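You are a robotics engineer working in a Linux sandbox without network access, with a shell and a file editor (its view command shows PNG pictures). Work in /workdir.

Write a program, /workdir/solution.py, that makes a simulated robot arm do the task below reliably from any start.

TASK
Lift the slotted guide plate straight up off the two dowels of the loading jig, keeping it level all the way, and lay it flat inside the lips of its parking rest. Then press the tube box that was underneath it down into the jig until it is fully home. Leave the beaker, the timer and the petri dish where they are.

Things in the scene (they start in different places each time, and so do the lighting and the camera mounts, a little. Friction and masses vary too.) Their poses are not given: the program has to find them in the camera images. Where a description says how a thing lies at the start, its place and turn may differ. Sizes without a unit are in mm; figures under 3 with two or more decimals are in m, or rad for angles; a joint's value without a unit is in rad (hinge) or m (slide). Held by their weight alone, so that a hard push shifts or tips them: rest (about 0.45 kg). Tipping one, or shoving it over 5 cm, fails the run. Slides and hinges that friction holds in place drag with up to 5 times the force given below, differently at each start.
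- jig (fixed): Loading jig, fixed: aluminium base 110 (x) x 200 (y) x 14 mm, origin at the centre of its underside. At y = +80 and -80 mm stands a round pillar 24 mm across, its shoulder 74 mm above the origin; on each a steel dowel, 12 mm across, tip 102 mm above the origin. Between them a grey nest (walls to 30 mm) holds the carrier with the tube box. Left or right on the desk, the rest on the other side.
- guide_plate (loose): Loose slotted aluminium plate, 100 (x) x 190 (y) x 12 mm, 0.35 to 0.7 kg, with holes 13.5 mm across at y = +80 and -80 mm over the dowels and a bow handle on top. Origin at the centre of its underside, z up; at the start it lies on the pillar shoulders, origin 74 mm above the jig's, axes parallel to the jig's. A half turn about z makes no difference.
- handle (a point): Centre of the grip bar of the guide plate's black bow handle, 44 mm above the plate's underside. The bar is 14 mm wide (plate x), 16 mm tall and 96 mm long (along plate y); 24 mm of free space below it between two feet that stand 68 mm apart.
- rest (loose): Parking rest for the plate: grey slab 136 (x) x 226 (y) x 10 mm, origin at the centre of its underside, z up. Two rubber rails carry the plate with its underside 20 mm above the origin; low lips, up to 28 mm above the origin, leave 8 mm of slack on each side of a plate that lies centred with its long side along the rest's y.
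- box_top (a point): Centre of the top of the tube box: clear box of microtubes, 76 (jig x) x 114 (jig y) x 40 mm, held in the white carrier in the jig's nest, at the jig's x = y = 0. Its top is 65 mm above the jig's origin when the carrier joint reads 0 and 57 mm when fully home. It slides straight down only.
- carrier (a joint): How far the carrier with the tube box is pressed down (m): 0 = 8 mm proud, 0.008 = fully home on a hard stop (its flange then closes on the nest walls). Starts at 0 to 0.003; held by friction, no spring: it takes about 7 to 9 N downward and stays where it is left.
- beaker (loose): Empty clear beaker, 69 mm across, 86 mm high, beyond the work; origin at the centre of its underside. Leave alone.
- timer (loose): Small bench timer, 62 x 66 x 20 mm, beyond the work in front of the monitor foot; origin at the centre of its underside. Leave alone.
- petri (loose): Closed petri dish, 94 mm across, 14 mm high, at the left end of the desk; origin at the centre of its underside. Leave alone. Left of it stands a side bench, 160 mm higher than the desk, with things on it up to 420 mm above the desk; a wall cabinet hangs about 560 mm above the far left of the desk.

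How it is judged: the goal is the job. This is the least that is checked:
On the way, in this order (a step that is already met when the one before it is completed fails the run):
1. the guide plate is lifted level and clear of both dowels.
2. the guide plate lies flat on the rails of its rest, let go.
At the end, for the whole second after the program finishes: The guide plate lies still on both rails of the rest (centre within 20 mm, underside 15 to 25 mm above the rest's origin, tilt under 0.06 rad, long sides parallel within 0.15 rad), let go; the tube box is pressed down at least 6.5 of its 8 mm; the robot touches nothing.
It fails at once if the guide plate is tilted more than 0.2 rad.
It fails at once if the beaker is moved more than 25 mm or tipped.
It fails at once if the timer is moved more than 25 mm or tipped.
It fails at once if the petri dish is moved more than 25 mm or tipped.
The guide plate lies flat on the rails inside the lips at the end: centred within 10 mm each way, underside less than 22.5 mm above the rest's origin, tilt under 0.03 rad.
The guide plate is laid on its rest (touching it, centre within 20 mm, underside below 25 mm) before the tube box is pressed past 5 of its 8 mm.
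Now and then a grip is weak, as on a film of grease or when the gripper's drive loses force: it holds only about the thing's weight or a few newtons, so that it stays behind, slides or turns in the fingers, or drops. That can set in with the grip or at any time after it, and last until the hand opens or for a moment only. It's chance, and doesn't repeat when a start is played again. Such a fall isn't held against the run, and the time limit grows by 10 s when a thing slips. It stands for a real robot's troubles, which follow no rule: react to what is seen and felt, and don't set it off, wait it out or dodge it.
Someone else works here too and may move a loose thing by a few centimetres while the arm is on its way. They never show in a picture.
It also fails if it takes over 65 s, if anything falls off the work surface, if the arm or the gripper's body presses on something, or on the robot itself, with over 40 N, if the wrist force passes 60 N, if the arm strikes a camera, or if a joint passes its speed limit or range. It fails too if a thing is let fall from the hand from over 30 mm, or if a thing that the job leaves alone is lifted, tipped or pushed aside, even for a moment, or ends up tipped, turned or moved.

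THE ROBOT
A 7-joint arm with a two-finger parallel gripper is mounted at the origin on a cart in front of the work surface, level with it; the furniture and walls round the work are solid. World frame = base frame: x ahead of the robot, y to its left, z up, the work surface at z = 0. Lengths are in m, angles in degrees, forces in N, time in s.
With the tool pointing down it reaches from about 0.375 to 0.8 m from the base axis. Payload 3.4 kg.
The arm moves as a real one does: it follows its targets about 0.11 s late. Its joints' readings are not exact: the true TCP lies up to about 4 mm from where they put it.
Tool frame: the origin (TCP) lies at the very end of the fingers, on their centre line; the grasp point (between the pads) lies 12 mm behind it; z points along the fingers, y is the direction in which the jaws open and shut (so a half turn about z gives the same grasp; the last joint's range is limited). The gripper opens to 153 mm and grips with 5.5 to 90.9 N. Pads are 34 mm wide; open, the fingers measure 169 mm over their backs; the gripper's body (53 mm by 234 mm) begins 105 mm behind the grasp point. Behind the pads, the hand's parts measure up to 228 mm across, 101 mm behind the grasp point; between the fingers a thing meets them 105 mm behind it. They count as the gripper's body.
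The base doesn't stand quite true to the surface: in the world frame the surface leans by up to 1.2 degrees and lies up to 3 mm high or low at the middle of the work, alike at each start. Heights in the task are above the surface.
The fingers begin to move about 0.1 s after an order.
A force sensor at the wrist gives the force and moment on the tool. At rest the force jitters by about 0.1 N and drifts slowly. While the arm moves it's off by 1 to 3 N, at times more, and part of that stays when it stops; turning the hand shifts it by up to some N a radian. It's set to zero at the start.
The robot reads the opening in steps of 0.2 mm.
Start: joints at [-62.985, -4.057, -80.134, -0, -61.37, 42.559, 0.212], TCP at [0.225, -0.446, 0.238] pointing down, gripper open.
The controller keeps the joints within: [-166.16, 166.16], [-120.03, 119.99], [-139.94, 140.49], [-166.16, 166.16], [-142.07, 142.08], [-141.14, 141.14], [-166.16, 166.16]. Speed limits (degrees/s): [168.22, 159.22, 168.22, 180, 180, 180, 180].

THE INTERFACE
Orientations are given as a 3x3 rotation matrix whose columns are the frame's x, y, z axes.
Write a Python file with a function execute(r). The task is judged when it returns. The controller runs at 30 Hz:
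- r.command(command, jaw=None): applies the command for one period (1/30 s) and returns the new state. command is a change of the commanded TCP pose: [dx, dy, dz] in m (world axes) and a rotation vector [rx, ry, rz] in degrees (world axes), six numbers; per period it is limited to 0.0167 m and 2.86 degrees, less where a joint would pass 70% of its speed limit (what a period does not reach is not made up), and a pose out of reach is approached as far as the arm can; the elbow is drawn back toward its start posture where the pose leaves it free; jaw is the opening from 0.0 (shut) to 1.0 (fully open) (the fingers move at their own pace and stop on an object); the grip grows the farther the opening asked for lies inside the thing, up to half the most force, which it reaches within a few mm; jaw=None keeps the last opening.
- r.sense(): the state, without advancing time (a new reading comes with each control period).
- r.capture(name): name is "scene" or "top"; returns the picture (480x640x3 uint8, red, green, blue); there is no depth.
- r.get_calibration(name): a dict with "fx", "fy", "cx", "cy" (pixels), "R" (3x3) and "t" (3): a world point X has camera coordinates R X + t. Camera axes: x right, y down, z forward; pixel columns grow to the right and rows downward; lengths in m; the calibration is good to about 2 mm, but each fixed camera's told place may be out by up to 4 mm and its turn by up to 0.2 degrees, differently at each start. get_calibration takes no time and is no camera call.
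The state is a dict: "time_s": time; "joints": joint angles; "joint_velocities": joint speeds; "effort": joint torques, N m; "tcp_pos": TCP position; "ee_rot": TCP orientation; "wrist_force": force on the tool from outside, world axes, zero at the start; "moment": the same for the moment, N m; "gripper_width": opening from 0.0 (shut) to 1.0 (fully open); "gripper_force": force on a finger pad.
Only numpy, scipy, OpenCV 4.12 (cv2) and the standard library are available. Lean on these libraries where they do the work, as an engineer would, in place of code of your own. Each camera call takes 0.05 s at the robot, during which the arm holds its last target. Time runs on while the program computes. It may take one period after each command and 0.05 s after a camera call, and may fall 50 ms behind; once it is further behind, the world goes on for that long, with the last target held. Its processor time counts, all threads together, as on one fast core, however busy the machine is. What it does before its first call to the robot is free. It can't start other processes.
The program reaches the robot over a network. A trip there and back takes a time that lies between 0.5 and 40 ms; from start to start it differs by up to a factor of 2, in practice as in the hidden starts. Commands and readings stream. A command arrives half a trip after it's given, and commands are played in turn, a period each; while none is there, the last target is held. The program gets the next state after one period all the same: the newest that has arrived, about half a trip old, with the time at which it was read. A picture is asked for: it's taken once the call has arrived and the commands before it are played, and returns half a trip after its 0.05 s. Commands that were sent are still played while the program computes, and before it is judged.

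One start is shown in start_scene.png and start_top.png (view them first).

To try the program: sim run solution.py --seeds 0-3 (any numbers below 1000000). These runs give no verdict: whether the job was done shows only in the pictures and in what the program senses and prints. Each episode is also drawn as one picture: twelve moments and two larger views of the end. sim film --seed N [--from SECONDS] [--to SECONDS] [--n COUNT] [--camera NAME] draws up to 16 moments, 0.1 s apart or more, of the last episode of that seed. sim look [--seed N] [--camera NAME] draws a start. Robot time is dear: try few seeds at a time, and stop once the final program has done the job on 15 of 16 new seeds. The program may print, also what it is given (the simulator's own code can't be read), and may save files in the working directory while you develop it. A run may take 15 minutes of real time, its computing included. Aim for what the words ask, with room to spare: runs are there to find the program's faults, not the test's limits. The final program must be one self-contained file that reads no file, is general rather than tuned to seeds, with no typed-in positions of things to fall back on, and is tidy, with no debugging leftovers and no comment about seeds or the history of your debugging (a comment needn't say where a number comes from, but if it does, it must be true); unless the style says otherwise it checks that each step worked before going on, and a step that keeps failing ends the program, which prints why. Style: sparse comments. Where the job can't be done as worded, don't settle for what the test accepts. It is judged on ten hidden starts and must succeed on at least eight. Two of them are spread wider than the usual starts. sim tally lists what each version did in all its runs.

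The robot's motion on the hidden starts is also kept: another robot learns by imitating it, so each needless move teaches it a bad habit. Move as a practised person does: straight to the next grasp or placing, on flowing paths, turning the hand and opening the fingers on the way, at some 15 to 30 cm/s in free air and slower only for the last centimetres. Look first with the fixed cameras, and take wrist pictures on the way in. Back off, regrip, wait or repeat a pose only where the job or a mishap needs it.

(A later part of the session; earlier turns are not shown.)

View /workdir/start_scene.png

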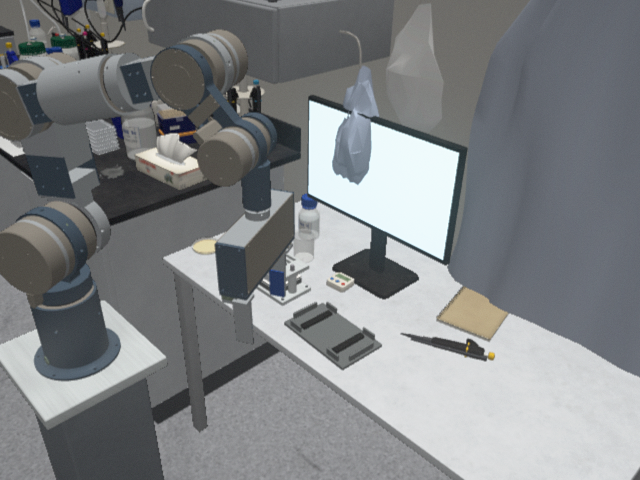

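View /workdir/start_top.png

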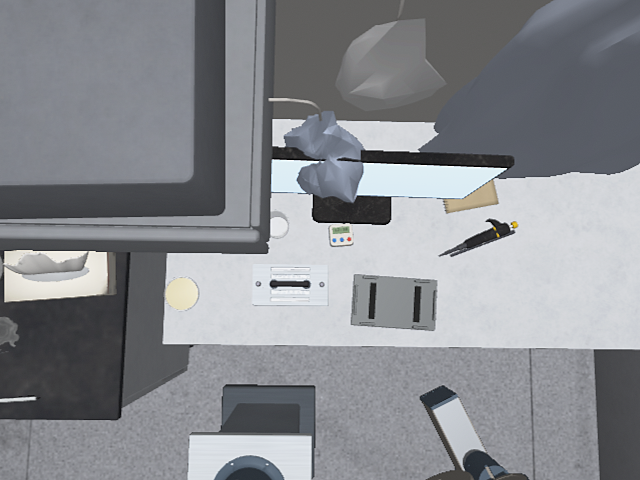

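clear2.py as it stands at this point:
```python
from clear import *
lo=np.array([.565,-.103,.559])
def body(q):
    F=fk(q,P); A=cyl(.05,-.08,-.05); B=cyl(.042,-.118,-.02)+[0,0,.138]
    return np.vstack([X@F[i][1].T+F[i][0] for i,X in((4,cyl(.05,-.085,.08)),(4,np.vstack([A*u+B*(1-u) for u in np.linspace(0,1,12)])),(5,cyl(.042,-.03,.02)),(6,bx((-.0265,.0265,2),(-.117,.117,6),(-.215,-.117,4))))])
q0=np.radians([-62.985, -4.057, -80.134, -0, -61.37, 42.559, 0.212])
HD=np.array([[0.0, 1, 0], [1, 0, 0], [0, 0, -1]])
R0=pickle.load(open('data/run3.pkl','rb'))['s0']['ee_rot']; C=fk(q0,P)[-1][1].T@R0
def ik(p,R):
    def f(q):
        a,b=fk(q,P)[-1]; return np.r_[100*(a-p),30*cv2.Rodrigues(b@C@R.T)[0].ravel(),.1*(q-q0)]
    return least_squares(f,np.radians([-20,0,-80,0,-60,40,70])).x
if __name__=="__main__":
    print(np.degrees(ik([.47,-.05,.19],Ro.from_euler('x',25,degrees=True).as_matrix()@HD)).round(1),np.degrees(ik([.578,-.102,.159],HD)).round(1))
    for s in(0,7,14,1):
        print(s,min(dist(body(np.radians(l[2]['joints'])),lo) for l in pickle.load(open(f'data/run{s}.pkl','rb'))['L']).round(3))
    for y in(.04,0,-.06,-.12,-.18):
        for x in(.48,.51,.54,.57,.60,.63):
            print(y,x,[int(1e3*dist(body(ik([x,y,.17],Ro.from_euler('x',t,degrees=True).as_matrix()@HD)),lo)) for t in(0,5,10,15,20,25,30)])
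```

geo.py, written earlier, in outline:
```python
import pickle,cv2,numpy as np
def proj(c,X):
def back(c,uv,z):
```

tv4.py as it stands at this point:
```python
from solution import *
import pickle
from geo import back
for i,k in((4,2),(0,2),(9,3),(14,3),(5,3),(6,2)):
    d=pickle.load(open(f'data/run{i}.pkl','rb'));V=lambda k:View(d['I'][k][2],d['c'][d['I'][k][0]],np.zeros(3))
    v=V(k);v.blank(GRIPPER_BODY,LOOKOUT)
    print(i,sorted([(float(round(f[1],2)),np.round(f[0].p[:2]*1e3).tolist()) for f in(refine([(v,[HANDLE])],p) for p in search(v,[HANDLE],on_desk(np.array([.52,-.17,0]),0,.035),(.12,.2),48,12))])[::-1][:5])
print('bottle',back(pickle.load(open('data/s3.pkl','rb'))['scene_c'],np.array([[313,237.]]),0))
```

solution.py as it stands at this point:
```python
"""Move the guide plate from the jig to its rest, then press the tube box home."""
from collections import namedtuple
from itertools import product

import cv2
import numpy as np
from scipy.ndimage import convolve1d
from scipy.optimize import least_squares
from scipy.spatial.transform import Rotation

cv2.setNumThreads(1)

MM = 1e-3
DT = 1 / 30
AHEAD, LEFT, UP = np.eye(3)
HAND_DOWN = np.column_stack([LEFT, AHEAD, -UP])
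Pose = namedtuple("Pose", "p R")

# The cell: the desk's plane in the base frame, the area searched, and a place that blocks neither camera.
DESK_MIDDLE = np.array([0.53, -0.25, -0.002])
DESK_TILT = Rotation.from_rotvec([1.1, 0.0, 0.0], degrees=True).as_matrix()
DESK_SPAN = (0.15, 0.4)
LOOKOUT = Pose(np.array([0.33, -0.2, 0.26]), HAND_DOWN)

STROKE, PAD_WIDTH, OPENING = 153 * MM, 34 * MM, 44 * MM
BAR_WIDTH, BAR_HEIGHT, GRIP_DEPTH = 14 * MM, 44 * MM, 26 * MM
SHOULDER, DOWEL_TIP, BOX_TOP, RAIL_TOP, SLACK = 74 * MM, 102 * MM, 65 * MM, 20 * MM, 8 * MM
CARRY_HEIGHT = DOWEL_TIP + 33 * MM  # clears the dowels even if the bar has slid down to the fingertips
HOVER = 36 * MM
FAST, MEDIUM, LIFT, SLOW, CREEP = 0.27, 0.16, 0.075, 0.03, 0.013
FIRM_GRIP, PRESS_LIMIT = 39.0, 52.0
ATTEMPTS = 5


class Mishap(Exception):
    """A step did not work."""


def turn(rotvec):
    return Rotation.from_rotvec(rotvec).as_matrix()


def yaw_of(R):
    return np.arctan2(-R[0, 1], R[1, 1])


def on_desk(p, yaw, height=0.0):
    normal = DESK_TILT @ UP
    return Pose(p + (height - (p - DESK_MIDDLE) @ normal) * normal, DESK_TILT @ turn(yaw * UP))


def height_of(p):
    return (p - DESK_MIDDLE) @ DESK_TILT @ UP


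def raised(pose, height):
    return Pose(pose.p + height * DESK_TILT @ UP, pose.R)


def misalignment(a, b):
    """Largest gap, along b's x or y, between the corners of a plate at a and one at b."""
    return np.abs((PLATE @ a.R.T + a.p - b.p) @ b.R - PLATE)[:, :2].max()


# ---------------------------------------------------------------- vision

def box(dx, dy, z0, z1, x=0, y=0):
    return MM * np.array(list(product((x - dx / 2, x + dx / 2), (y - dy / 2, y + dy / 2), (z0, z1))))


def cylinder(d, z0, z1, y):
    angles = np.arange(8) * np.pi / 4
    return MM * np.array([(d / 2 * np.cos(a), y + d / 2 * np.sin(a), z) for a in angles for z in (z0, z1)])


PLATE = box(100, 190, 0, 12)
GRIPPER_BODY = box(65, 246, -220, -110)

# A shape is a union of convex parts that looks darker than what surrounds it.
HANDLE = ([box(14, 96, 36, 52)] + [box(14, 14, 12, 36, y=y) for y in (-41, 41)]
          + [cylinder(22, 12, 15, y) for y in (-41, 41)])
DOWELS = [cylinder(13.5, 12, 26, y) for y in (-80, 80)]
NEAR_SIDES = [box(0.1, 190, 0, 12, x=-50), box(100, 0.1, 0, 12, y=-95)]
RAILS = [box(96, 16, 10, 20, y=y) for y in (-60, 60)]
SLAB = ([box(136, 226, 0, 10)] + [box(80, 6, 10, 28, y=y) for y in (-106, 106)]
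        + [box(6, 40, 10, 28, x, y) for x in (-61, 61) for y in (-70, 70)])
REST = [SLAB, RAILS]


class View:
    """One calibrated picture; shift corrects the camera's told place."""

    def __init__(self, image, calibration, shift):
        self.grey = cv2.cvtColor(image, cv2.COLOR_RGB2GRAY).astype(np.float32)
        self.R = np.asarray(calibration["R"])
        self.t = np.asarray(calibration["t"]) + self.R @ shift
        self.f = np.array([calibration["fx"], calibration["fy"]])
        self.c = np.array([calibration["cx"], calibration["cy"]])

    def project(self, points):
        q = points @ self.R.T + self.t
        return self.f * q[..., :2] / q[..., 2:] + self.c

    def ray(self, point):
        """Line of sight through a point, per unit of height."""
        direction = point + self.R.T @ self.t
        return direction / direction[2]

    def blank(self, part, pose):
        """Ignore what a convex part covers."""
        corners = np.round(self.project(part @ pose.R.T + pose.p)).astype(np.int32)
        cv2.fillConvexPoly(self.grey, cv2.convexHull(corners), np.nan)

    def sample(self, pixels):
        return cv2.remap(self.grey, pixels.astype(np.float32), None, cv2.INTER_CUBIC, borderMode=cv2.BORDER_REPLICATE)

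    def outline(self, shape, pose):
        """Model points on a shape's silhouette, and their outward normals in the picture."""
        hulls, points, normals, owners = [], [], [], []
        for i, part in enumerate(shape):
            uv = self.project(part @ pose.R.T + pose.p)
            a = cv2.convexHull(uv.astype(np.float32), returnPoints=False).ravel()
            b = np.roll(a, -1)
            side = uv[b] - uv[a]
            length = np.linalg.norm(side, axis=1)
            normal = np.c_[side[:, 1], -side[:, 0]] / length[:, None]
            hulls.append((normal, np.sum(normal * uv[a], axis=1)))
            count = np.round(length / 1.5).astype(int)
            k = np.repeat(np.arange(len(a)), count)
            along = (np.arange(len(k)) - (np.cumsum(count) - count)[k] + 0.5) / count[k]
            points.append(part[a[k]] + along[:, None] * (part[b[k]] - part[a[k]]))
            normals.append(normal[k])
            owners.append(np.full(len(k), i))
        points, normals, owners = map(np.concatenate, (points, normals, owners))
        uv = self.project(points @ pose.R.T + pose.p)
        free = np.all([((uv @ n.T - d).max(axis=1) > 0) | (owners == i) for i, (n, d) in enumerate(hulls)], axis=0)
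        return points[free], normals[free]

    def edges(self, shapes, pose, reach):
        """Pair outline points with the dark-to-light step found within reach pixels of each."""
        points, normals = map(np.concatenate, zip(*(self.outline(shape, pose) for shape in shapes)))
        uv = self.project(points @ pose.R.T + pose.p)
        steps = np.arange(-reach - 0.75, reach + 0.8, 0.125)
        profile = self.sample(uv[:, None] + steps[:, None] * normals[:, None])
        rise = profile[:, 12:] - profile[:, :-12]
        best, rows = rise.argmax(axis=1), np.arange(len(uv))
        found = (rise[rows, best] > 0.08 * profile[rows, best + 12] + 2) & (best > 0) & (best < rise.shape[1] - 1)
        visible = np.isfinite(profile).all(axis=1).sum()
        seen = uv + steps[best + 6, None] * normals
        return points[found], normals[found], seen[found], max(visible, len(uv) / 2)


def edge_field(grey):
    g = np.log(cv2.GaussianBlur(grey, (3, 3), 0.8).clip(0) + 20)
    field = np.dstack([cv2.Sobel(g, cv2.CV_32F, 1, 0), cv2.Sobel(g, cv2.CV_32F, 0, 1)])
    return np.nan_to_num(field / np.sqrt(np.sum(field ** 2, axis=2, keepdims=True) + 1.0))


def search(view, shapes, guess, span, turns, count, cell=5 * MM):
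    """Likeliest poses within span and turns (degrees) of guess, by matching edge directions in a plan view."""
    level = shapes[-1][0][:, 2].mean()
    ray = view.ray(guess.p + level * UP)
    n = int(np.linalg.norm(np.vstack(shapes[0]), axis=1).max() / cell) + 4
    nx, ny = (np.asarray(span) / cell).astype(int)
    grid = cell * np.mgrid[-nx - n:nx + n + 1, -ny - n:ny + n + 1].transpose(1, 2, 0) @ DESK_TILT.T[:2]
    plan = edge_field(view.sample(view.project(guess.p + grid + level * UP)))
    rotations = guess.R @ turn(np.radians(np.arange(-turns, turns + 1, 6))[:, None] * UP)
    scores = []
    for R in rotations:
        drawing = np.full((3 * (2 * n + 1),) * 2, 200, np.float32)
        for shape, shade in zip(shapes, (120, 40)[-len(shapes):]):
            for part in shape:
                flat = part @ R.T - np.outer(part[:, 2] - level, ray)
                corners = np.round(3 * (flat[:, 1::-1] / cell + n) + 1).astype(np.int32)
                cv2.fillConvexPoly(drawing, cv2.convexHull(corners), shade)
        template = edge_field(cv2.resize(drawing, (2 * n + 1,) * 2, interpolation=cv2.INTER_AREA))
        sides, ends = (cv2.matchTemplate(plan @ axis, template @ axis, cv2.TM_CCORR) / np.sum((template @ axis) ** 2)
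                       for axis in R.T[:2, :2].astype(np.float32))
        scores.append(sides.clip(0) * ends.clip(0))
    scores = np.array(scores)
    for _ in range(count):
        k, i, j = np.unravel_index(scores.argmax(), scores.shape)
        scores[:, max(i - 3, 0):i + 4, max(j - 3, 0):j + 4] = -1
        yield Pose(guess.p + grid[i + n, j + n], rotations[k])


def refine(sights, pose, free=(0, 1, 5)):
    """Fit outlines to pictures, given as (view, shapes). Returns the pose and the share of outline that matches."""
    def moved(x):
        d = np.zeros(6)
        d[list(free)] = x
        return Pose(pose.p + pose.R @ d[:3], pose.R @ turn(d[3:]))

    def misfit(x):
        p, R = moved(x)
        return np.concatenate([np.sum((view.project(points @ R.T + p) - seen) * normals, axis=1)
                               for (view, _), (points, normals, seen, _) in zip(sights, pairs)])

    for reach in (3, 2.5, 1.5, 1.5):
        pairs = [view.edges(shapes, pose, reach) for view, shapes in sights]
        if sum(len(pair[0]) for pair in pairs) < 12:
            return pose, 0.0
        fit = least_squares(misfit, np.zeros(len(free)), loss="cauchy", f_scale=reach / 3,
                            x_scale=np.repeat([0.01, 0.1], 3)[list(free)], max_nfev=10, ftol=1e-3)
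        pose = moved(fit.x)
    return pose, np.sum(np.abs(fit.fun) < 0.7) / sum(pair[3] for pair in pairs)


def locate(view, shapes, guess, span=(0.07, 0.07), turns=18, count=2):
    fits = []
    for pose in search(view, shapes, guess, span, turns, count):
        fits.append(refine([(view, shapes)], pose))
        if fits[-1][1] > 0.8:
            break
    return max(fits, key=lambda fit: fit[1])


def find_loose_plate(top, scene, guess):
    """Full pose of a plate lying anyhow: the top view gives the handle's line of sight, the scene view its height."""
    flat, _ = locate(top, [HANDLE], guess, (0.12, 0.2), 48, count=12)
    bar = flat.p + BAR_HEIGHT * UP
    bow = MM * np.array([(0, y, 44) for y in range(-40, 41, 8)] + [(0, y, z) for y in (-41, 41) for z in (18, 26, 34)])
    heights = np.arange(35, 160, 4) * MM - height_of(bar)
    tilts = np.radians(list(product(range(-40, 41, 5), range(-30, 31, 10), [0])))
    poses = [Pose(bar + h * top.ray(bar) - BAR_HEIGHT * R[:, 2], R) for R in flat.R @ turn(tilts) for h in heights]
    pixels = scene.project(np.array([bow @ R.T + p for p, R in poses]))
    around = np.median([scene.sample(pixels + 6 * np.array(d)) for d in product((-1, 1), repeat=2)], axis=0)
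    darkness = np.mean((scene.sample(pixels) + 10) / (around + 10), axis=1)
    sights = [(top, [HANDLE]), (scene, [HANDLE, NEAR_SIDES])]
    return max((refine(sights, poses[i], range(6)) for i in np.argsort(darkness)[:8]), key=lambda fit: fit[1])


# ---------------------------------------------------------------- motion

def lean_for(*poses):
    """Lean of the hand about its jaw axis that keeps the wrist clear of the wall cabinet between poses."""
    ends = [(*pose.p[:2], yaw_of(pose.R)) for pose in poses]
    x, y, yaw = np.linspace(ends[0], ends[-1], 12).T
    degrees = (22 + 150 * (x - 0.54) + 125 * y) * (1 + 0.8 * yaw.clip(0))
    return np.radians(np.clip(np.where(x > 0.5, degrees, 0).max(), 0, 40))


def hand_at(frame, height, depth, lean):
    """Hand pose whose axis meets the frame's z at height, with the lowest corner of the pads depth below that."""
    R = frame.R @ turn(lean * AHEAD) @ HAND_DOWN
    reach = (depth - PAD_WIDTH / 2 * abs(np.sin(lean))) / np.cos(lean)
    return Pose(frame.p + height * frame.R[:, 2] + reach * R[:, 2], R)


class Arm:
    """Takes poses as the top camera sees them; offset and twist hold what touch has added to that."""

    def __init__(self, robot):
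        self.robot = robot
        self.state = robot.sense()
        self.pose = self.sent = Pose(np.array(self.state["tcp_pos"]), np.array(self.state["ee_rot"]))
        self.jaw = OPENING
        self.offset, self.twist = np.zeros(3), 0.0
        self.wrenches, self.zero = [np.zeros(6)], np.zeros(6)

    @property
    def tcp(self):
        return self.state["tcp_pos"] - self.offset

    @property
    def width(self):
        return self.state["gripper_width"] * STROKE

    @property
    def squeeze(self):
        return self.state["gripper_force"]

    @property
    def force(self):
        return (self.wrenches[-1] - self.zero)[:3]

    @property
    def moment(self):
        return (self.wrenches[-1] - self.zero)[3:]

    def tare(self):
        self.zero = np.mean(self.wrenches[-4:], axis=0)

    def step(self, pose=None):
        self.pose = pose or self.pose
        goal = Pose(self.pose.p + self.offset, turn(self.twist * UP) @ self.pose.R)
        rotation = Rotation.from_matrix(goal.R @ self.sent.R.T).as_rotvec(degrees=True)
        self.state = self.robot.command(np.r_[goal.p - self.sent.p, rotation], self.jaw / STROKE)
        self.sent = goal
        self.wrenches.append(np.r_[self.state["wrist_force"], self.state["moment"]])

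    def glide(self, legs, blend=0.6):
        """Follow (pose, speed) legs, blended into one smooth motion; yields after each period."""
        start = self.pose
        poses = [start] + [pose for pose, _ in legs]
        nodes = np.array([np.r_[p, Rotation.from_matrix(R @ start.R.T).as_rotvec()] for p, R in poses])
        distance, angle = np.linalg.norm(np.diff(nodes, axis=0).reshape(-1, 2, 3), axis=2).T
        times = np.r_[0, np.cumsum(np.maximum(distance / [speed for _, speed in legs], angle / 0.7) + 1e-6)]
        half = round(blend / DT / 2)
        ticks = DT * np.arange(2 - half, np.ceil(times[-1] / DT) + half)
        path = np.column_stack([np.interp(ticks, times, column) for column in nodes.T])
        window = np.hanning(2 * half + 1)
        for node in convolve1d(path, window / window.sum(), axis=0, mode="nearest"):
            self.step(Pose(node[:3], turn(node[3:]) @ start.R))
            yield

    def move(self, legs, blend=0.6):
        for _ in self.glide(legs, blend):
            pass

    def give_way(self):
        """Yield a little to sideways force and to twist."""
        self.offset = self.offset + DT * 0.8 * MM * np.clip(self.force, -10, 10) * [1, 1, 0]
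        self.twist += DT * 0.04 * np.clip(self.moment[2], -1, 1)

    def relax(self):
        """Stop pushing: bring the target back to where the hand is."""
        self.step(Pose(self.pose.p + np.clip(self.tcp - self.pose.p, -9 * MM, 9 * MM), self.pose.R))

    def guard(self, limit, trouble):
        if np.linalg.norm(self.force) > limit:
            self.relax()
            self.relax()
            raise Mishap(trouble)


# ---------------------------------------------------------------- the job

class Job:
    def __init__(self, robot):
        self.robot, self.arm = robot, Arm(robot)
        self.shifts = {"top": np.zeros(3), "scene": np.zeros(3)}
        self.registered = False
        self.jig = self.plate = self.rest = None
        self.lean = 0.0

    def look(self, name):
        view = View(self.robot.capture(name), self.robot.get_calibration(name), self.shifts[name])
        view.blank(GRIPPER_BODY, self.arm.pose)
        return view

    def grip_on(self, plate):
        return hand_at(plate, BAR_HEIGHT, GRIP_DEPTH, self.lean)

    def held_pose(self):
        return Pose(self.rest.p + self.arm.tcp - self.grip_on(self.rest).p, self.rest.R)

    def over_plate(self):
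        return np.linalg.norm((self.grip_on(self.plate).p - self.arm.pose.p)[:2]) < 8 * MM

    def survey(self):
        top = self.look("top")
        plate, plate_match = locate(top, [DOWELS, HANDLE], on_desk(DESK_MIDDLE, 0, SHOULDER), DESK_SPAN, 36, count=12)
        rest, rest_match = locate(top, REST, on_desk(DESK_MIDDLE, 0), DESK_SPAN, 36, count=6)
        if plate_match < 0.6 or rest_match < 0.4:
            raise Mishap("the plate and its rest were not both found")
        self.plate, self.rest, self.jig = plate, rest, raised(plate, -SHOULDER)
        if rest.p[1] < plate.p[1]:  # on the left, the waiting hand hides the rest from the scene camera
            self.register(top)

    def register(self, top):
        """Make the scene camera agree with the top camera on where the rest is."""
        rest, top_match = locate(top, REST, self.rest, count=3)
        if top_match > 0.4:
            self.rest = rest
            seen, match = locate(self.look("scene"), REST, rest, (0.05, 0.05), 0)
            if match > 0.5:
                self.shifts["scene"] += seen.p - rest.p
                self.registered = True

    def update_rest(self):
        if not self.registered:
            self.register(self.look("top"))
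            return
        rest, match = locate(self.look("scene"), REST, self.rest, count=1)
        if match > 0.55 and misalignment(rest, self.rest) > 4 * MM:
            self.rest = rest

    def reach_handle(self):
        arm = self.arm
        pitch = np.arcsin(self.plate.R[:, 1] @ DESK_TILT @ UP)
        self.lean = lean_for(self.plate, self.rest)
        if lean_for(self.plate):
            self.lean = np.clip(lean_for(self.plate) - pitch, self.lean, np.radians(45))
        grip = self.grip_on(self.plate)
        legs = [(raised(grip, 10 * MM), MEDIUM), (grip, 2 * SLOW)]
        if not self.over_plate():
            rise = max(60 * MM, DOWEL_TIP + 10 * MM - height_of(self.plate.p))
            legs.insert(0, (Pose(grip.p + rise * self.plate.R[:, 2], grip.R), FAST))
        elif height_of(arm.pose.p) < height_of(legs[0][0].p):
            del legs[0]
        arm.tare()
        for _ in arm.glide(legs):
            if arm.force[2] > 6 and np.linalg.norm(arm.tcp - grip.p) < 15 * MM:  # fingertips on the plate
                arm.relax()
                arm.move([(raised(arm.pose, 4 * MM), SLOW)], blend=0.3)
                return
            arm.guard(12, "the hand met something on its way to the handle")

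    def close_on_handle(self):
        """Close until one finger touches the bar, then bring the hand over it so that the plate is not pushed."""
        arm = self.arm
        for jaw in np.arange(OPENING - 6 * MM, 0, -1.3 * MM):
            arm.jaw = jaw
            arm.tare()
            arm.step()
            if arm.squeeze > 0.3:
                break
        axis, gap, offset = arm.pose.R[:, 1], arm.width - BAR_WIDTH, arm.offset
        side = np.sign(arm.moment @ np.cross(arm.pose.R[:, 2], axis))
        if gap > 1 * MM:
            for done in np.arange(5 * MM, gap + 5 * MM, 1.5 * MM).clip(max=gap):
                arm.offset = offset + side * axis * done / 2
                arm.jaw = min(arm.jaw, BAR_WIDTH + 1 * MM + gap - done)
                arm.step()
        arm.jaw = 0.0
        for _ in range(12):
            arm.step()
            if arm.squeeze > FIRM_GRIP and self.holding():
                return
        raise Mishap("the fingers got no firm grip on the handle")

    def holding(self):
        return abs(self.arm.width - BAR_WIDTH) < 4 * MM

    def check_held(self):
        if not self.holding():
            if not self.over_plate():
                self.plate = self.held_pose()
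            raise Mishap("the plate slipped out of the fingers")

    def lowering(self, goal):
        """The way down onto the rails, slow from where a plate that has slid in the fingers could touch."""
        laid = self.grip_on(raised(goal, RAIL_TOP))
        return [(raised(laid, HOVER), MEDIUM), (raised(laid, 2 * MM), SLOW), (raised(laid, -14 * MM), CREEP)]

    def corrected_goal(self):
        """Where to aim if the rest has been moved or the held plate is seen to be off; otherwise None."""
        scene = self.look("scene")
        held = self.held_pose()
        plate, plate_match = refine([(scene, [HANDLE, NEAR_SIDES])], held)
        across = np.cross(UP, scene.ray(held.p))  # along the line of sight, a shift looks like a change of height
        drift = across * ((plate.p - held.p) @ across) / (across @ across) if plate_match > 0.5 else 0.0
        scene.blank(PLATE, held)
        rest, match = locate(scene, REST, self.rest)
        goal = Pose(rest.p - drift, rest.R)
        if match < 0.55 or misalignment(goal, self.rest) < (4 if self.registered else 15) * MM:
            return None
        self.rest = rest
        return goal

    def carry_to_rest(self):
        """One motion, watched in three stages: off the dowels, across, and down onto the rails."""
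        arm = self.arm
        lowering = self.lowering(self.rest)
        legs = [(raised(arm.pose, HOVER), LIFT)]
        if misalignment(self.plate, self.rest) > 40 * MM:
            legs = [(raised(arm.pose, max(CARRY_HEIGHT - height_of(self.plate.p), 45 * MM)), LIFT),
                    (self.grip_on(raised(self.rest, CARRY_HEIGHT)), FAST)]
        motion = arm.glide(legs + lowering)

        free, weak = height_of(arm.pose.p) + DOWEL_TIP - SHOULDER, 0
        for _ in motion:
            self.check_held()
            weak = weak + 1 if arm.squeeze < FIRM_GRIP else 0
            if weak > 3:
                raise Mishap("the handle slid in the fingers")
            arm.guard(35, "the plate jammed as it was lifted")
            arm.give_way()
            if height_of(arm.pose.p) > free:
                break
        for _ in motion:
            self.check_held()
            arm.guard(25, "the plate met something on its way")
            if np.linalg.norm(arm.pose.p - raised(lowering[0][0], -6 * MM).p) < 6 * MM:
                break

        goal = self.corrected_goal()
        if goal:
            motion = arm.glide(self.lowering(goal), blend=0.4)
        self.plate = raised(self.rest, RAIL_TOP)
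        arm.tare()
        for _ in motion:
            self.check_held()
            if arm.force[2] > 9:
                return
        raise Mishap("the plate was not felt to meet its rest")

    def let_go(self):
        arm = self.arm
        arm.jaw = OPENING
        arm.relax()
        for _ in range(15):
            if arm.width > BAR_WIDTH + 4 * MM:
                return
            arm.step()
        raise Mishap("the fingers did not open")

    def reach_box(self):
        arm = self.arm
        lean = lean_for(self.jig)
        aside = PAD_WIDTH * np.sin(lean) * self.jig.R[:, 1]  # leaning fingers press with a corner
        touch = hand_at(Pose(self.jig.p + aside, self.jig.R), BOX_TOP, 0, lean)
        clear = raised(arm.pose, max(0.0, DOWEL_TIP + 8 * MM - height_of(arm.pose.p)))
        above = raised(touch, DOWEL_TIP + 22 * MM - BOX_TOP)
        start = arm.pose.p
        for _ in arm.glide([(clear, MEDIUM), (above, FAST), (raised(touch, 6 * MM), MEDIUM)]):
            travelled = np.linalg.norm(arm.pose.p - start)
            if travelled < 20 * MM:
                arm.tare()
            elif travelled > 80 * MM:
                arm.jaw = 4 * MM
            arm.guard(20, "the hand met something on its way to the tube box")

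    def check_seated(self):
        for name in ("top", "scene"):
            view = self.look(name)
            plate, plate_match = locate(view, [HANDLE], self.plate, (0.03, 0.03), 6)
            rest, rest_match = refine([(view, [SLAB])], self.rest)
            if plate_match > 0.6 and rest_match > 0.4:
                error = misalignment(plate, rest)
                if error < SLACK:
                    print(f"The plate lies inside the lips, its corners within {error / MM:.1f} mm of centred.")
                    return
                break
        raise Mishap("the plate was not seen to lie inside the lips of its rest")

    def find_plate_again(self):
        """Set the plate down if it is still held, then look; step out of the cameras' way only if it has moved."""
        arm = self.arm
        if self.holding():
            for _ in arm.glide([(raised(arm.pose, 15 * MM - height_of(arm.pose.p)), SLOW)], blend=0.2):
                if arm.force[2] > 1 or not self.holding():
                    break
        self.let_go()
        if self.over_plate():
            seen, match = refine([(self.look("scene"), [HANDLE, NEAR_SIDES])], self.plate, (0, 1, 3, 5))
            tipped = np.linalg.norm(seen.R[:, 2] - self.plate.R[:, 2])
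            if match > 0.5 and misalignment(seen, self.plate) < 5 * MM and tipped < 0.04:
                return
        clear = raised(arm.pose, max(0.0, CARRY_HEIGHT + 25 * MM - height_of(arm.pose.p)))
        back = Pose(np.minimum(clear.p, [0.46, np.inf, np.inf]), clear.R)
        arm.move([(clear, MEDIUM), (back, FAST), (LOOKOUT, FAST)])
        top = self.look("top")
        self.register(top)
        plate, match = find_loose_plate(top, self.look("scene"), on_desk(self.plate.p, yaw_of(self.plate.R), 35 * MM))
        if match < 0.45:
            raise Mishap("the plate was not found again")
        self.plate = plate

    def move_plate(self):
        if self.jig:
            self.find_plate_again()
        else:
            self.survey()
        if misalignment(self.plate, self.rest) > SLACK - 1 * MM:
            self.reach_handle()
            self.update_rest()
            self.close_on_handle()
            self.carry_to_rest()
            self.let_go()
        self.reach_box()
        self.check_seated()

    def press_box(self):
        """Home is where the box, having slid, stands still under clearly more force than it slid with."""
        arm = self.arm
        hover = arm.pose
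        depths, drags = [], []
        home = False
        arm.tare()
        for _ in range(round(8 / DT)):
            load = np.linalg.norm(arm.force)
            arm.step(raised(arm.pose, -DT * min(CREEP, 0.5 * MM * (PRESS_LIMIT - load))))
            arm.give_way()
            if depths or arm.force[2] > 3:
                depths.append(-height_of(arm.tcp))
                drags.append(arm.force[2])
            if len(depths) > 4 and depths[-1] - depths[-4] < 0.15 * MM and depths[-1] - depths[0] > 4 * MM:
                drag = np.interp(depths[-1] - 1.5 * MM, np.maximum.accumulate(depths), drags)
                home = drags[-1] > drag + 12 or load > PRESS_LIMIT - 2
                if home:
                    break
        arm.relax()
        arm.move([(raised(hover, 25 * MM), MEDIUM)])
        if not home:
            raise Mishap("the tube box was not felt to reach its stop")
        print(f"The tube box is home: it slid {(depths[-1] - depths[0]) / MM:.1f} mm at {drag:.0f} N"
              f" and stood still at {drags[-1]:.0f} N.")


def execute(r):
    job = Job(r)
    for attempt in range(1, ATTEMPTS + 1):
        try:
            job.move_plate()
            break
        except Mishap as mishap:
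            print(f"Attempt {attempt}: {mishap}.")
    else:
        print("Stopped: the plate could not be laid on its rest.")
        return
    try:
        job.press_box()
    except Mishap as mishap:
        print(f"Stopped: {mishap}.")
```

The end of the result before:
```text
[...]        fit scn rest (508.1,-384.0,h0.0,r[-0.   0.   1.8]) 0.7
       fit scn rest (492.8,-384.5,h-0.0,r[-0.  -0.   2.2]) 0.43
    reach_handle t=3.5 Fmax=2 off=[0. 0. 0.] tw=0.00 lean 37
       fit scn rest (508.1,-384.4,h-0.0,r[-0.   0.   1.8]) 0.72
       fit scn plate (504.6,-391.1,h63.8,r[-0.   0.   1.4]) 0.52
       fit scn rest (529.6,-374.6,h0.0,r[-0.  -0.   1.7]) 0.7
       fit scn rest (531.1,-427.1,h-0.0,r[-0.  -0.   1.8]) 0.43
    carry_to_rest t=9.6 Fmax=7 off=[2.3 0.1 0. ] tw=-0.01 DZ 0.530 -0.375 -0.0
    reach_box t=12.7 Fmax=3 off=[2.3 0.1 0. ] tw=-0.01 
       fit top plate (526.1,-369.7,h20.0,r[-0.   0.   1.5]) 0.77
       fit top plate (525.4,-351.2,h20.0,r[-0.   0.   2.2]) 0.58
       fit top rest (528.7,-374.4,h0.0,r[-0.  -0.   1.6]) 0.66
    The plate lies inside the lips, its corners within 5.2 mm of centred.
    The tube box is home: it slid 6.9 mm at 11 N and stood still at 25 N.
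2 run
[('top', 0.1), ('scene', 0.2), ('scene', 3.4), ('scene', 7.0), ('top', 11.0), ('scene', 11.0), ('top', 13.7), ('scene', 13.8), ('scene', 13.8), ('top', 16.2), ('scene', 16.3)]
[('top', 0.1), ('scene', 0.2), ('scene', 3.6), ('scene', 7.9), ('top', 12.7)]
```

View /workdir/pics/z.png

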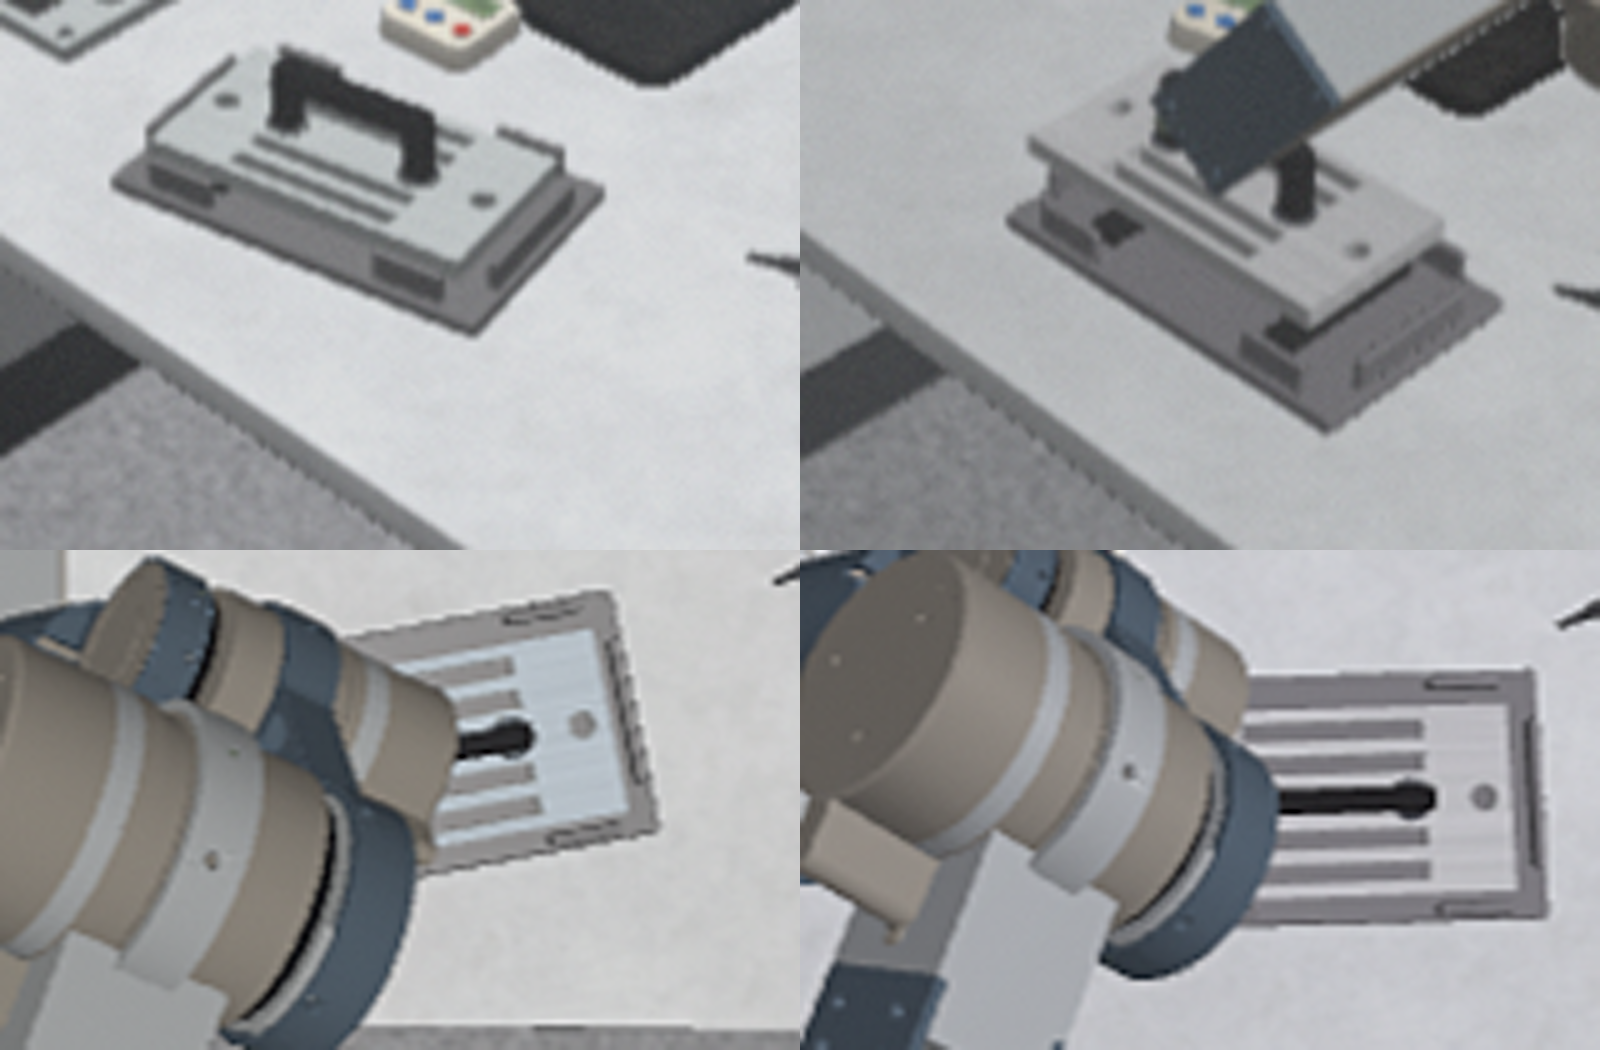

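```bash
cd /workdir; cat > sv.py <<'E'

def execute(r):
    J=Job(r);J.survey();l=lean_for(J.plate,J.rest);J.lean=l
    rad=[np.linalg.norm(h.p-.376*h.R[:,2]-[0,0,.31]) for P in(J.jig,J.rest) for z in(.02,.135) for h in[J.grip_on(raised(P,z))]]
    print('L',*[f"{P.p[0]:.3f} {P.p[1]:.3f} {np.degrees(yaw_of(P.R)):.0f} |" for P in(J.jig,J.rest)],f"lean {np.degrees(l):.0f} reach {max(rad):.3f}",J.registered)
E
sed 's/DESK_SPAN = .*/DESK_SPAN = (0.15, 0.45)/' solution.py | cat - sv.py > dev.py; sim run dev.py --seeds 200,202,204,205,300-309,5000-5009 | grep -E "^seed.*(ran|stop|err)|L |Mishap" | cut -c1-90 | sed 's/: ran.*//' | paste - -
cat > tab.py <<'E'
import clear2 as C
from solution import *
for yaw in(0,12):
  for h in(.06,.112,.135):
    print('yaw',yaw,'h',h)
    for y in(.12,.06,0,-.06,-.12):
        o=[]
        for x in(.51,.53,.55,.57,.59,.61):
            c=[C.dist(C.body(C.ik(*hand_at(on_desk(np.array([x,y,0]),np.radians(yaw),h),BAR_HEIGHT,GRIP_DEPTH,np.radians(l)))),C.lo) for l in range(0,52,3)]
            bad=[i for i,v in enumerate(c) if v<.005]; o.append(3*(bad[-1]+1) if bad else 0)
        print('  ',y,o)
E
python3 tab.py
```

```text
seed 200	    L 0.596 0.017 -8 | 0.500 -0.495 -3 | lean 32 reach 0.864 True
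seed 202	    L 0.471 0.045 5 | 0.507 -0.356 9 | lean 0 reach 0.661 True
seed 204	    L 0.487 0.080 -7 | 0.505 -0.403 -6 | lean 0 reach 0.687 True
seed 205	    L 0.578 0.027 -8 | 0.505 -0.479 -10 | lean 31 reach 0.835 True
seed 300	    L 0.606 -0.277 -6 | 0.522 -0.018 5 | lean 18 reach 0.742 False
seed 301	    L 0.444 -0.342 0 | 0.576 -0.011 8 | lean 29 reach 0.709 False
seed 302	    L 0.498 -0.438 1 | 0.616 0.003 6 | lean 36 reach 0.842 False
seed 303	    L 0.525 -0.362 -6 | 0.586 -0.022 9 | lean 29 reach 0.765 False
seed 304	    L 0.543 -0.109 3 | 0.499 -0.416 -12 | lean 9 reach 0.716 True
seed 305	    L 0.548 -0.295 1 | 0.476 -0.018 0 | lean 1 reach 0.668 False
seed 306	    L 0.490 -0.410 9 | 0.546 -0.021 -12 | lean 20 reach 0.768 False
seed 307	    L 0.537 -0.135 10 | 0.498 -0.386 8 | lean 5 reach 0.694 True
seed 308	    L 0.465 -0.534 0 | 0.524 -0.141 7 | lean 2 reach 0.756 False
seed 309	    L 0.546 -0.185 3 | 0.514 -0.476 -5 | lean 0 reach 0.739 True
seed 5000	    L 0.530 -0.355 -12 | 0.588 -0.042 -10 | lean 24 reach 0.735 False
seed 5001	    L 0.589 0.079 -0 | 0.574 -0.282 11 | lean 39 reach 0.811 True
seed 5002	    L 0.587 -0.130 -9 | 0.475 -0.374 -3 | lean 13 reach 0.691 True
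seed 5003	    L 0.552 -0.106 -5 | 0.469 -0.447 4 | lean 10 reach 0.733 True
seed 5004	    L 0.533 -0.372 4 | 0.506 -0.079 -1 | lean 7 reach 0.716 False
seed 5005	    L 0.482 -0.296 2 | 0.498 -0.009 -10 | lean 0 reach 0.610 False
seed 5006	    L 0.494 -0.147 -1 | 0.511 -0.418 -0 | lean 0 reach 0.700 True
seed 5007	    L 0.508 -0.436 -5 | 0.548 -0.122 -11 | lean 8 reach 0.738 False
seed 5008	    L 0.536 -0.136 4 | 0.516 -0.414 -6 | lean 5 reach 0.716 True
seed 5009	    L 0.485 -0.468 -5 | 0.587 -0.150 9 | lean 11 reach 0.756 False
yaw 0 h 0.06
   0.12 [0, 0, 0, 39, 39, 39]
   0.06 [0, 0, 0, 33, 33, 33]
   0 [0, 0, 0, 27, 27, 27]
   -0.06 [0, 0, 0, 18, 18, 18]
   -0.12 [0, 0, 0, 12, 12, 12]
yaw 0 h 0.112
   0.12 [0, 6, 15, 42, 42, 42]
   0.06 [0, 0, 12, 21, 36, 39]
   0 [0, 0, 9, 12, 27, 30]
   -0.06 [0, 0, 3, 6, 21, 21]
   -0.12 [0, 0, 0, 0, 12, 15]
yaw 0 h 0.135
   0.12 [3, 18, 24, 27, 45, 45]
   0.06 [0, 18, 24, 27, 36, 39]
   0 [0, 18, 21, 21, 27, 30]
   -0.06 [0, 9, 12, 12, 21, 21]
   -0.12 [0, 0, 3, 3, 12, 12]
yaw 12 h 0.06
   0.12 [39, 39, 39, 39, 42, 42]
   0.06 [0, 33, 33, 33, 33, 36]
   0 [0, 27, 27, 27, 27, 27]
   -0.06 [0, 0, 18, 18, 18, 21]
   -0.12 [0, 0, 12, 12, 12, 12]
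yaw 12 h 0.112
   0.12 [0, 45, 45, 45, 45, 45]
   0.06 [0, 36, 39, 39, 39, 39]
   0 [0, 0, 30, 30, 33, 33]
   -0.06 [0, 0, 3, 21, 24, 24]
   -0.12 [0, 0, 0, 12, 15, 15]
yaw 12 h 0.135
   0.12 [21, 45, 45, 45, 45, 45]
   0.06 [21, 27, 39, 39, 42, 42]
   0 [21, 21, 27, 30, 33, 33]
   -0.06 [0, 12, 12, 21, 24, 24]
   -0.12 [0, 0, 3, 12, 15, 15]
```

```bash
cd /workdir; cat > e10.py <<'E'
exec(open('ed.py').read())
rep("DESK_SPAN = (0.15, 0.4)","DESK_SPAN = (0.15, 0.45)")
rep("from itertools import product","from itertools import chain, product")
rep("for pose in search(view, shapes, guess, span, turns, count):","for pose in chain([guess], search(view, shapes, guess, span, turns, count)):")
rep("STROKE, PAD_WIDTH,","WRIST_TO_TCP, SHOULDER_JOINT, WRIST_REACH = 0.376, 0.31 * UP, 0.866\nSTROKE, PAD_WIDTH,")
rep(".max(), 0, 40))",".max(), 0, 45))")
rep('''class Arm:
''','''def stopover(plate, rest):
    """A place at the desk's front to change the grip, if the lean needed on the left can't reach the right."""
    right = min(plate, rest, key=lambda pose: pose.p[1])
    hand = hand_at(on_desk(right.p, yaw_of(right.R), CARRY_HEIGHT), BAR_HEIGHT, GRIP_DEPTH, lean_for(plate, rest))
    if np.linalg.norm(hand.p - WRIST_TO_TCP * hand.R[:, 2] - SHOULDER_JOINT) < WRIST_REACH:
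        return None
    return on_desk(np.array([DESK_FRONT + 0.06, right.p[1] + 0.25, 0.0]), 0.0)


class Arm:
''')
rep("# The cell: the desk's plane in the base frame, the area searched,","# The cell: the desk's plane and front edge, the area searched,")
rep("DESK_SPAN = ","DESK_FRONT = 0.38\nDESK_SPAN = ")
rep('''    def reach_handle(self):
        arm = self.arm
''','''    def reach_handle(self, destination):
        arm, near = self.arm, self.over_plate()
''')
rep("self.lean = lean_for(self.plate, self.rest)","self.lean = lean_for(self.plate, destination)")
rep('''        if not self.over_plate():
            rise''','''        if not near:
            rise''')
rep('The way down onto the rails, slow','The way down, slow')
rep("self.grip_on(raised(goal, RAIL_TOP))","self.grip_on(goal)")
rep("        return goal\n","        return raised(goal, RAIL_TOP)\n")
between("    def carry_to_rest","        motion = arm.glide(legs + lowering)",'''    def carry(self, place):
        """One motion to place, or to the rest, watched in three stages: off the dowels, across, and down."""
        arm = self.arm
        goal = place or raised(self.rest, RAIL_TOP)
        lowering = self.lowering(goal)
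        legs = [(raised(arm.pose, HOVER), LIFT)]
        if misalignment(self.plate, goal) > 40 * MM:
            legs = [(raised(arm.pose, max(CARRY_HEIGHT - height_of(self.plate.p), 45 * MM)), LIFT),
                    (self.grip_on(raised(goal, CARRY_HEIGHT - height_of(goal.p))), FAST)]
''')
rep('''        goal = self.corrected_goal()
        if goal:
            motion = arm.glide(self.lowering(goal), blend=0.4)
        self.plate = raised(self.rest, RAIL_TOP)
''','''        corrected = None if place else self.corrected_goal()
        if corrected:
            motion = arm.glide(self.lowering(corrected), blend=0.4)
        self.plate = place or raised(self.rest, RAIL_TOP)
''')
rep("felt to meet its rest","felt to touch down")
between("    def check_seated","    def find_plate_again",'''    def check_seated(self):
        top = self.look("top")
        rest, rest_match = refine([(top, [SLAB])], self.rest)
        plate, match = locate(top, [DOWELS, HANDLE], self.plate, (0.03, 0.03), 6)  # the holes look like the dowels
        if match < 0.7:  # the wrist hides part of the plate from above
            plate, match = refine([(top, [DOWELS, HANDLE]), (self.look("scene"), [HANDLE, NEAR_SIDES])],
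                                  self.plate, (0, 1, 2, 5))
        error = misalignment(plate, rest if rest_match > 0.5 else self.rest)
        if match < 0.45 or error > SLACK:
            raise Mishap("the plate was not seen to lie inside the lips of its rest")
        print(f"The plate lies inside the lips, its corners within {error / MM:.1f} mm of centred.")

''')
between("    def move_plate","    def press_box",'''    def transfer(self, place=None):
        self.reach_handle(place or self.rest)
        self.update_rest()
        self.close_on_handle()
        self.carry(place)
        self.let_go()

    def move_plate(self):
        if self.jig:
            self.find_plate_again()
        else:
            self.survey()
        if misalignment(self.plate, self.rest) < SLACK - 1 * MM:
            print("The plate was found inside the lips.")
            self.reach_box()
            return
        place = stopover(self.plate, self.rest)
        if place:
            self.transfer(place)
        self.transfer()
        self.reach_box()
        self.check_seated()

''')
s=s.replace("[DOWELS, HANDLE], self.plate, (0.03, 0.03), 6)  # the holes look like the dowels","[HOLES, HANDLE], self.plate, (0.03, 0.03), 6)").replace("refine([(top, [DOWELS, HANDLE])","refine([(top, [HOLES, HANDLE])")
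rep("NEAR_SIDES = ","HOLES = [cylinder(13.5, 11, 12, y) for y in (-80, 80)]\nNEAR_SIDES = ")
open('solution.py','w').write(s)
E
python3 e10.py; awk 'length>120' solution.py; sed -i 's/carry_to_rest/carry/g' trace.py
cat > tv6.py <<'E'
from solution import *
import solution as S,pickle
from geo import back,D
for i in(208,211,100,102,10,15,0,4,5,6,7,8,9,11,12,14):
    d=pickle.load(open(f'data/run{i}.pkl','rb'))
    class F:
        k=0
        def sense(s): return d['s0']
        def get_calibration(s,n): return d['c'][n]
        def capture(s,n): return [x for x in d['I'] if x[0]==n][s.k][2]
    f=F();J=Job(f);J.survey();f.k=-1;J.rest=locate(J.look('top'),[SLAB],J.rest)[0];J.plate=raised(J.rest,RAIL_TOP)
    M=[];rf=refine
    S.refine=lambda *a:(o:=rf(*a),M.append((len(a[0]),float(round(o[1],2)))))[0]
    print(i,end=' ')
    try:J.check_seated()
    except Mishap as e:print(e)
    S.refine=rf;print('    ',M)
for d in D[:6]:
    g=d['top'].mean(2);v=np.argmin(np.diff(g[325:365,478:484].mean(1)))+325.5
    print('desk front',back(d['top_c'],np.array([[481,v]]),0).round(3))
print('monitor left top',back(D[3]['scene_c'],np.array([[314.,98]]),.485))
E
python3 tv6.py
cat > mc.py <<'E'
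import clear2 as C, solution as S, numpy as np,sys
from solution import *
from multiprocessing import Pool
class Fake:
    def __init__(s): s.p=np.array([.2254,-.446,.238]); s.R=C.R0; s.T=[]
    def sense(s): return dict(tcp_pos=s.p,ee_rot=s.R,wrist_force=np.zeros(3),moment=np.zeros(3),gripper_width=14/153,gripper_force=45)
    def command(s,c,j): s.p=s.p+c[:3]; s.R=turn(np.radians(c[3:]))@s.R; s.T.append((s.p,s.R)); return s.sense()
def gap(P,Q,h):
    X=C.bx((-.05,.05,11),(-.095,.095,20),(0,0,1))@P.R.T+P.p; return np.linalg.norm((abs((X-Q.p)@Q.R)[:,:2]-h).clip(0),axis=1).min()
def run(seed):
    g=np.random.default_rng(seed);left=seed%2
    L=(g.uniform(.49,.625),g.uniform(-.15,.11 if left else .02),g.uniform(-15,15));R=(g.uniform(.44,.61),max(min(L[1]-g.uniform(.26,.53),-.27),-.55),g.uniform(-15,15))
    j,r=(L,R) if left else (R,L)
    f=Fake();J=Job(f);J.corrected_goal=lambda:None
    J.jig=on_desk(np.r_[j[:2],0],np.radians(j[2]));J.plate=raised(J.jig,SHOULDER);J.rest=on_desk(np.r_[r[:2],0],np.radians(r[2]))
    st=stopover(J.plate,J.rest);ln=np.degrees(lean_for(J.plate,J.rest))
    for pl in([st,None] if st else [None]):
        J.reach_handle(pl or J.rest)
        try:J.carry(pl)
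        except Mishap:pass
        J.arm.step(raised(J.arm.pose,.014))
    J.reach_box();D=[];X=[];W=[]
    for p,R in f.T[::6]:
        W.append(np.linalg.norm(p-.376*R[:,2]-[0,0,.31]))
        if p[0]>.47: bd=C.body(C.ik(p,R));D.append(C.dist(bd,C.lo));X.append(bd[:,0].max())
    return np.r_[j,r,ln,min(D)*1e3,max(X),max(W),min(gap(st,J.jig,(.055,.1)),gap(st,J.rest,(.068,.113))) if st else -1]
if __name__=="__main__":
    A=np.array(Pool(4).map(run,range(240)));np.set_printoptions(precision=3,suppress=True,linewidth=160)
    print('cab');print(A[np.argsort(A[:,7])[:10]]);print('maxx');print(A[np.argsort(-A[:,8])[:8]]);print('reach',A[:,9].max(),'stop',(A[:,10]>=0).mean());B=A[A[:,10]>=0];print(B[np.argsort(B[:,10])[:6]])
E
OMP_NUM_THREADS=1 python3 mc.py
```

```text
208 The plate lies inside the lips, its corners within 2.8 mm of centred.
     [(1, 0.6), (1, 0.45), (1, 0.35), (1, 0.45), (2, 0.69)]
211 The plate lies inside the lips, its corners within 4.5 mm of centred.
     [(1, 0.67), (1, 0.7), (1, 0.7), (1, 0.51)]
100 The plate lies inside the lips, its corners within 5.2 mm of centred.
     [(1, 0.94), (1, 0.97)]
102 The plate lies inside the lips, its corners within 1.4 mm of centred.
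     [(1, 0.93), (1, 1.0)]
10 The plate lies inside the lips, its corners within 1.8 mm of centred.
     [(1, 0.94), (1, 0.97)]
15 The plate lies inside the lips, its corners within 0.8 mm of centred.
     [(1, 0.79), (1, 0.82)]
0 The plate lies inside the lips, its corners within 2.0 mm of centred.
     [(1, 0.74), (1, 0.83)]
4 The plate lies inside the lips, its corners within 1.1 mm of centred.
     [(1, 0.92), (1, 0.97)]
5 The plate lies inside the lips, its corners within 1.3 mm of centred.
     [(1, 0.95), (1, 0.81)]
6 The plate lies inside the lips, its corners within 1.0 mm of centred.
     [(1, 0.92), (1, 0.95)]
7 The plate lies inside the lips, its corners within 0.5 mm of centred.
     [(1, 0.88), (1, 0.96)]
8 The plate lies inside the lips, its corners within 0.3 mm of centred.
     [(1, 0.81), (1, 0.99)]
9 The plate lies inside the lips, its corners within 1.7 mm of centred.
     [(1, 0.78), (1, 0.84)]
11 The plate lies inside the lips, its corners within 1.7 mm of centred.
     [(1, 0.84), (1, 0.99)]
12 The plate lies inside the lips, its corners within 2.2 mm of centred.
     [(1, 1.0), (1, 0.99)]
14 The plate lies inside the lips, its corners within 0.9 mm of centred.
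     [(1, 0.92), (1, 0.99)]
desk front [[ 0.383 -0.568  0.   ]]
desk front [[ 0.38  -0.585  0.   ]]
desk front [[ 0.385 -0.58   0.   ]]
desk front [[ 0.381 -0.582  0.   ]]
desk front [[ 0.379 -0.578  0.   ]]
desk front [[ 0.381 -0.586  0.   ]]
monitor left top [[ 0.74861557 -0.02311746  0.485     ]]
cab
[[  0.528   0.087   9.579   0.49   -0.399  12.138  35.008   1.495   0.666   0.816  -1.   ]
 [  0.55   -0.002  12.243   0.483  -0.421  -4.226  26.962   2.183   0.688   0.771  -1.   ]
 [  0.536  -0.031  13.05    0.601  -0.317 -14.973  20.467   2.454   0.712   0.743  -1.   ]
 [  0.541  -0.493   4.796   0.546  -0.005  13.592  26.447   4.376   0.685   0.764   0.025]
 [  0.542  -0.089  11.944   0.592  -0.55    8.777  12.781   4.582   0.711   0.835   0.02 ]
 [  0.551  -0.082  12.077   0.554  -0.428  11.34   15.562   5.701   0.684   0.798  -1.   ]
 [  0.614   0.095  13.834   0.462  -0.364 -10.744  45.      5.711   0.765   0.749  -1.   ]
 [  0.549  -0.095  12.361   0.544  -0.475   0.092  13.179   6.03    0.678   0.805  -1.   ]
 [  0.563   0.069   7.502   0.496  -0.353  -9.165  37.473   6.324   0.698   0.746  -1.   ]
 [  0.587  -0.532 -12.599   0.541  -0.03    6.666  20.042   6.961   0.707   0.822   0.038]]
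maxx
[[  0.614   0.095  13.834   0.462  -0.364 -10.744  45.      5.711   0.765   0.749  -1.   ]
 [  0.454  -0.487  -3.705   0.617  -0.063  14.287  30.838  47.13    0.761   0.823  -1.   ]
 [  0.619   0.04    9.571   0.464  -0.424 -14.284  43.897  43.414   0.76    0.788  -1.   ]
 [  0.51   -0.299   1.19    0.614  -0.008  12.679  37.758  44.426   0.759   0.747  -1.   ]
 [  0.548  -0.351  -7.21    0.622  -0.048   8.969  31.857  47.415   0.757   0.772  -1.   ]
 [  0.616   0.054   8.987   0.537  -0.293  11.554  45.     40.033   0.757   0.807  -1.   ]
 [  0.604  -0.297  14.201   0.596   0.013  10.775  36.878  31.417   0.751   0.843  -1.   ]
 [  0.624   0.053   3.991   0.534  -0.416  -6.517  43.305  36.42    0.751   0.841  -1.   ]]
reach 0.8619544878595613 stop 0.1375
[[  0.561  -0.55    1.45    0.556  -0.11  -12.972  10.684  20.643   0.679   0.816   0.   ]
 [  0.604  -0.487  -1.254   0.541  -0.027  -5.334  18.835  25.879   0.722   0.806   0.007]
 [  0.578  -0.139 -14.399   0.583  -0.55   -8.259  10.204  25.14    0.702   0.828   0.01 ]
 [  0.532  -0.092  -9.54    0.586  -0.55  -11.893   9.192  37.756   0.706   0.83    0.019]
 [  0.542  -0.089  11.944   0.592  -0.55    8.777  12.781   4.582   0.711   0.835   0.02 ]
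 [  0.563  -0.467  13.63    0.564  -0.042  11.169  23.484  12.156   0.698   0.763   0.02 ]]
```

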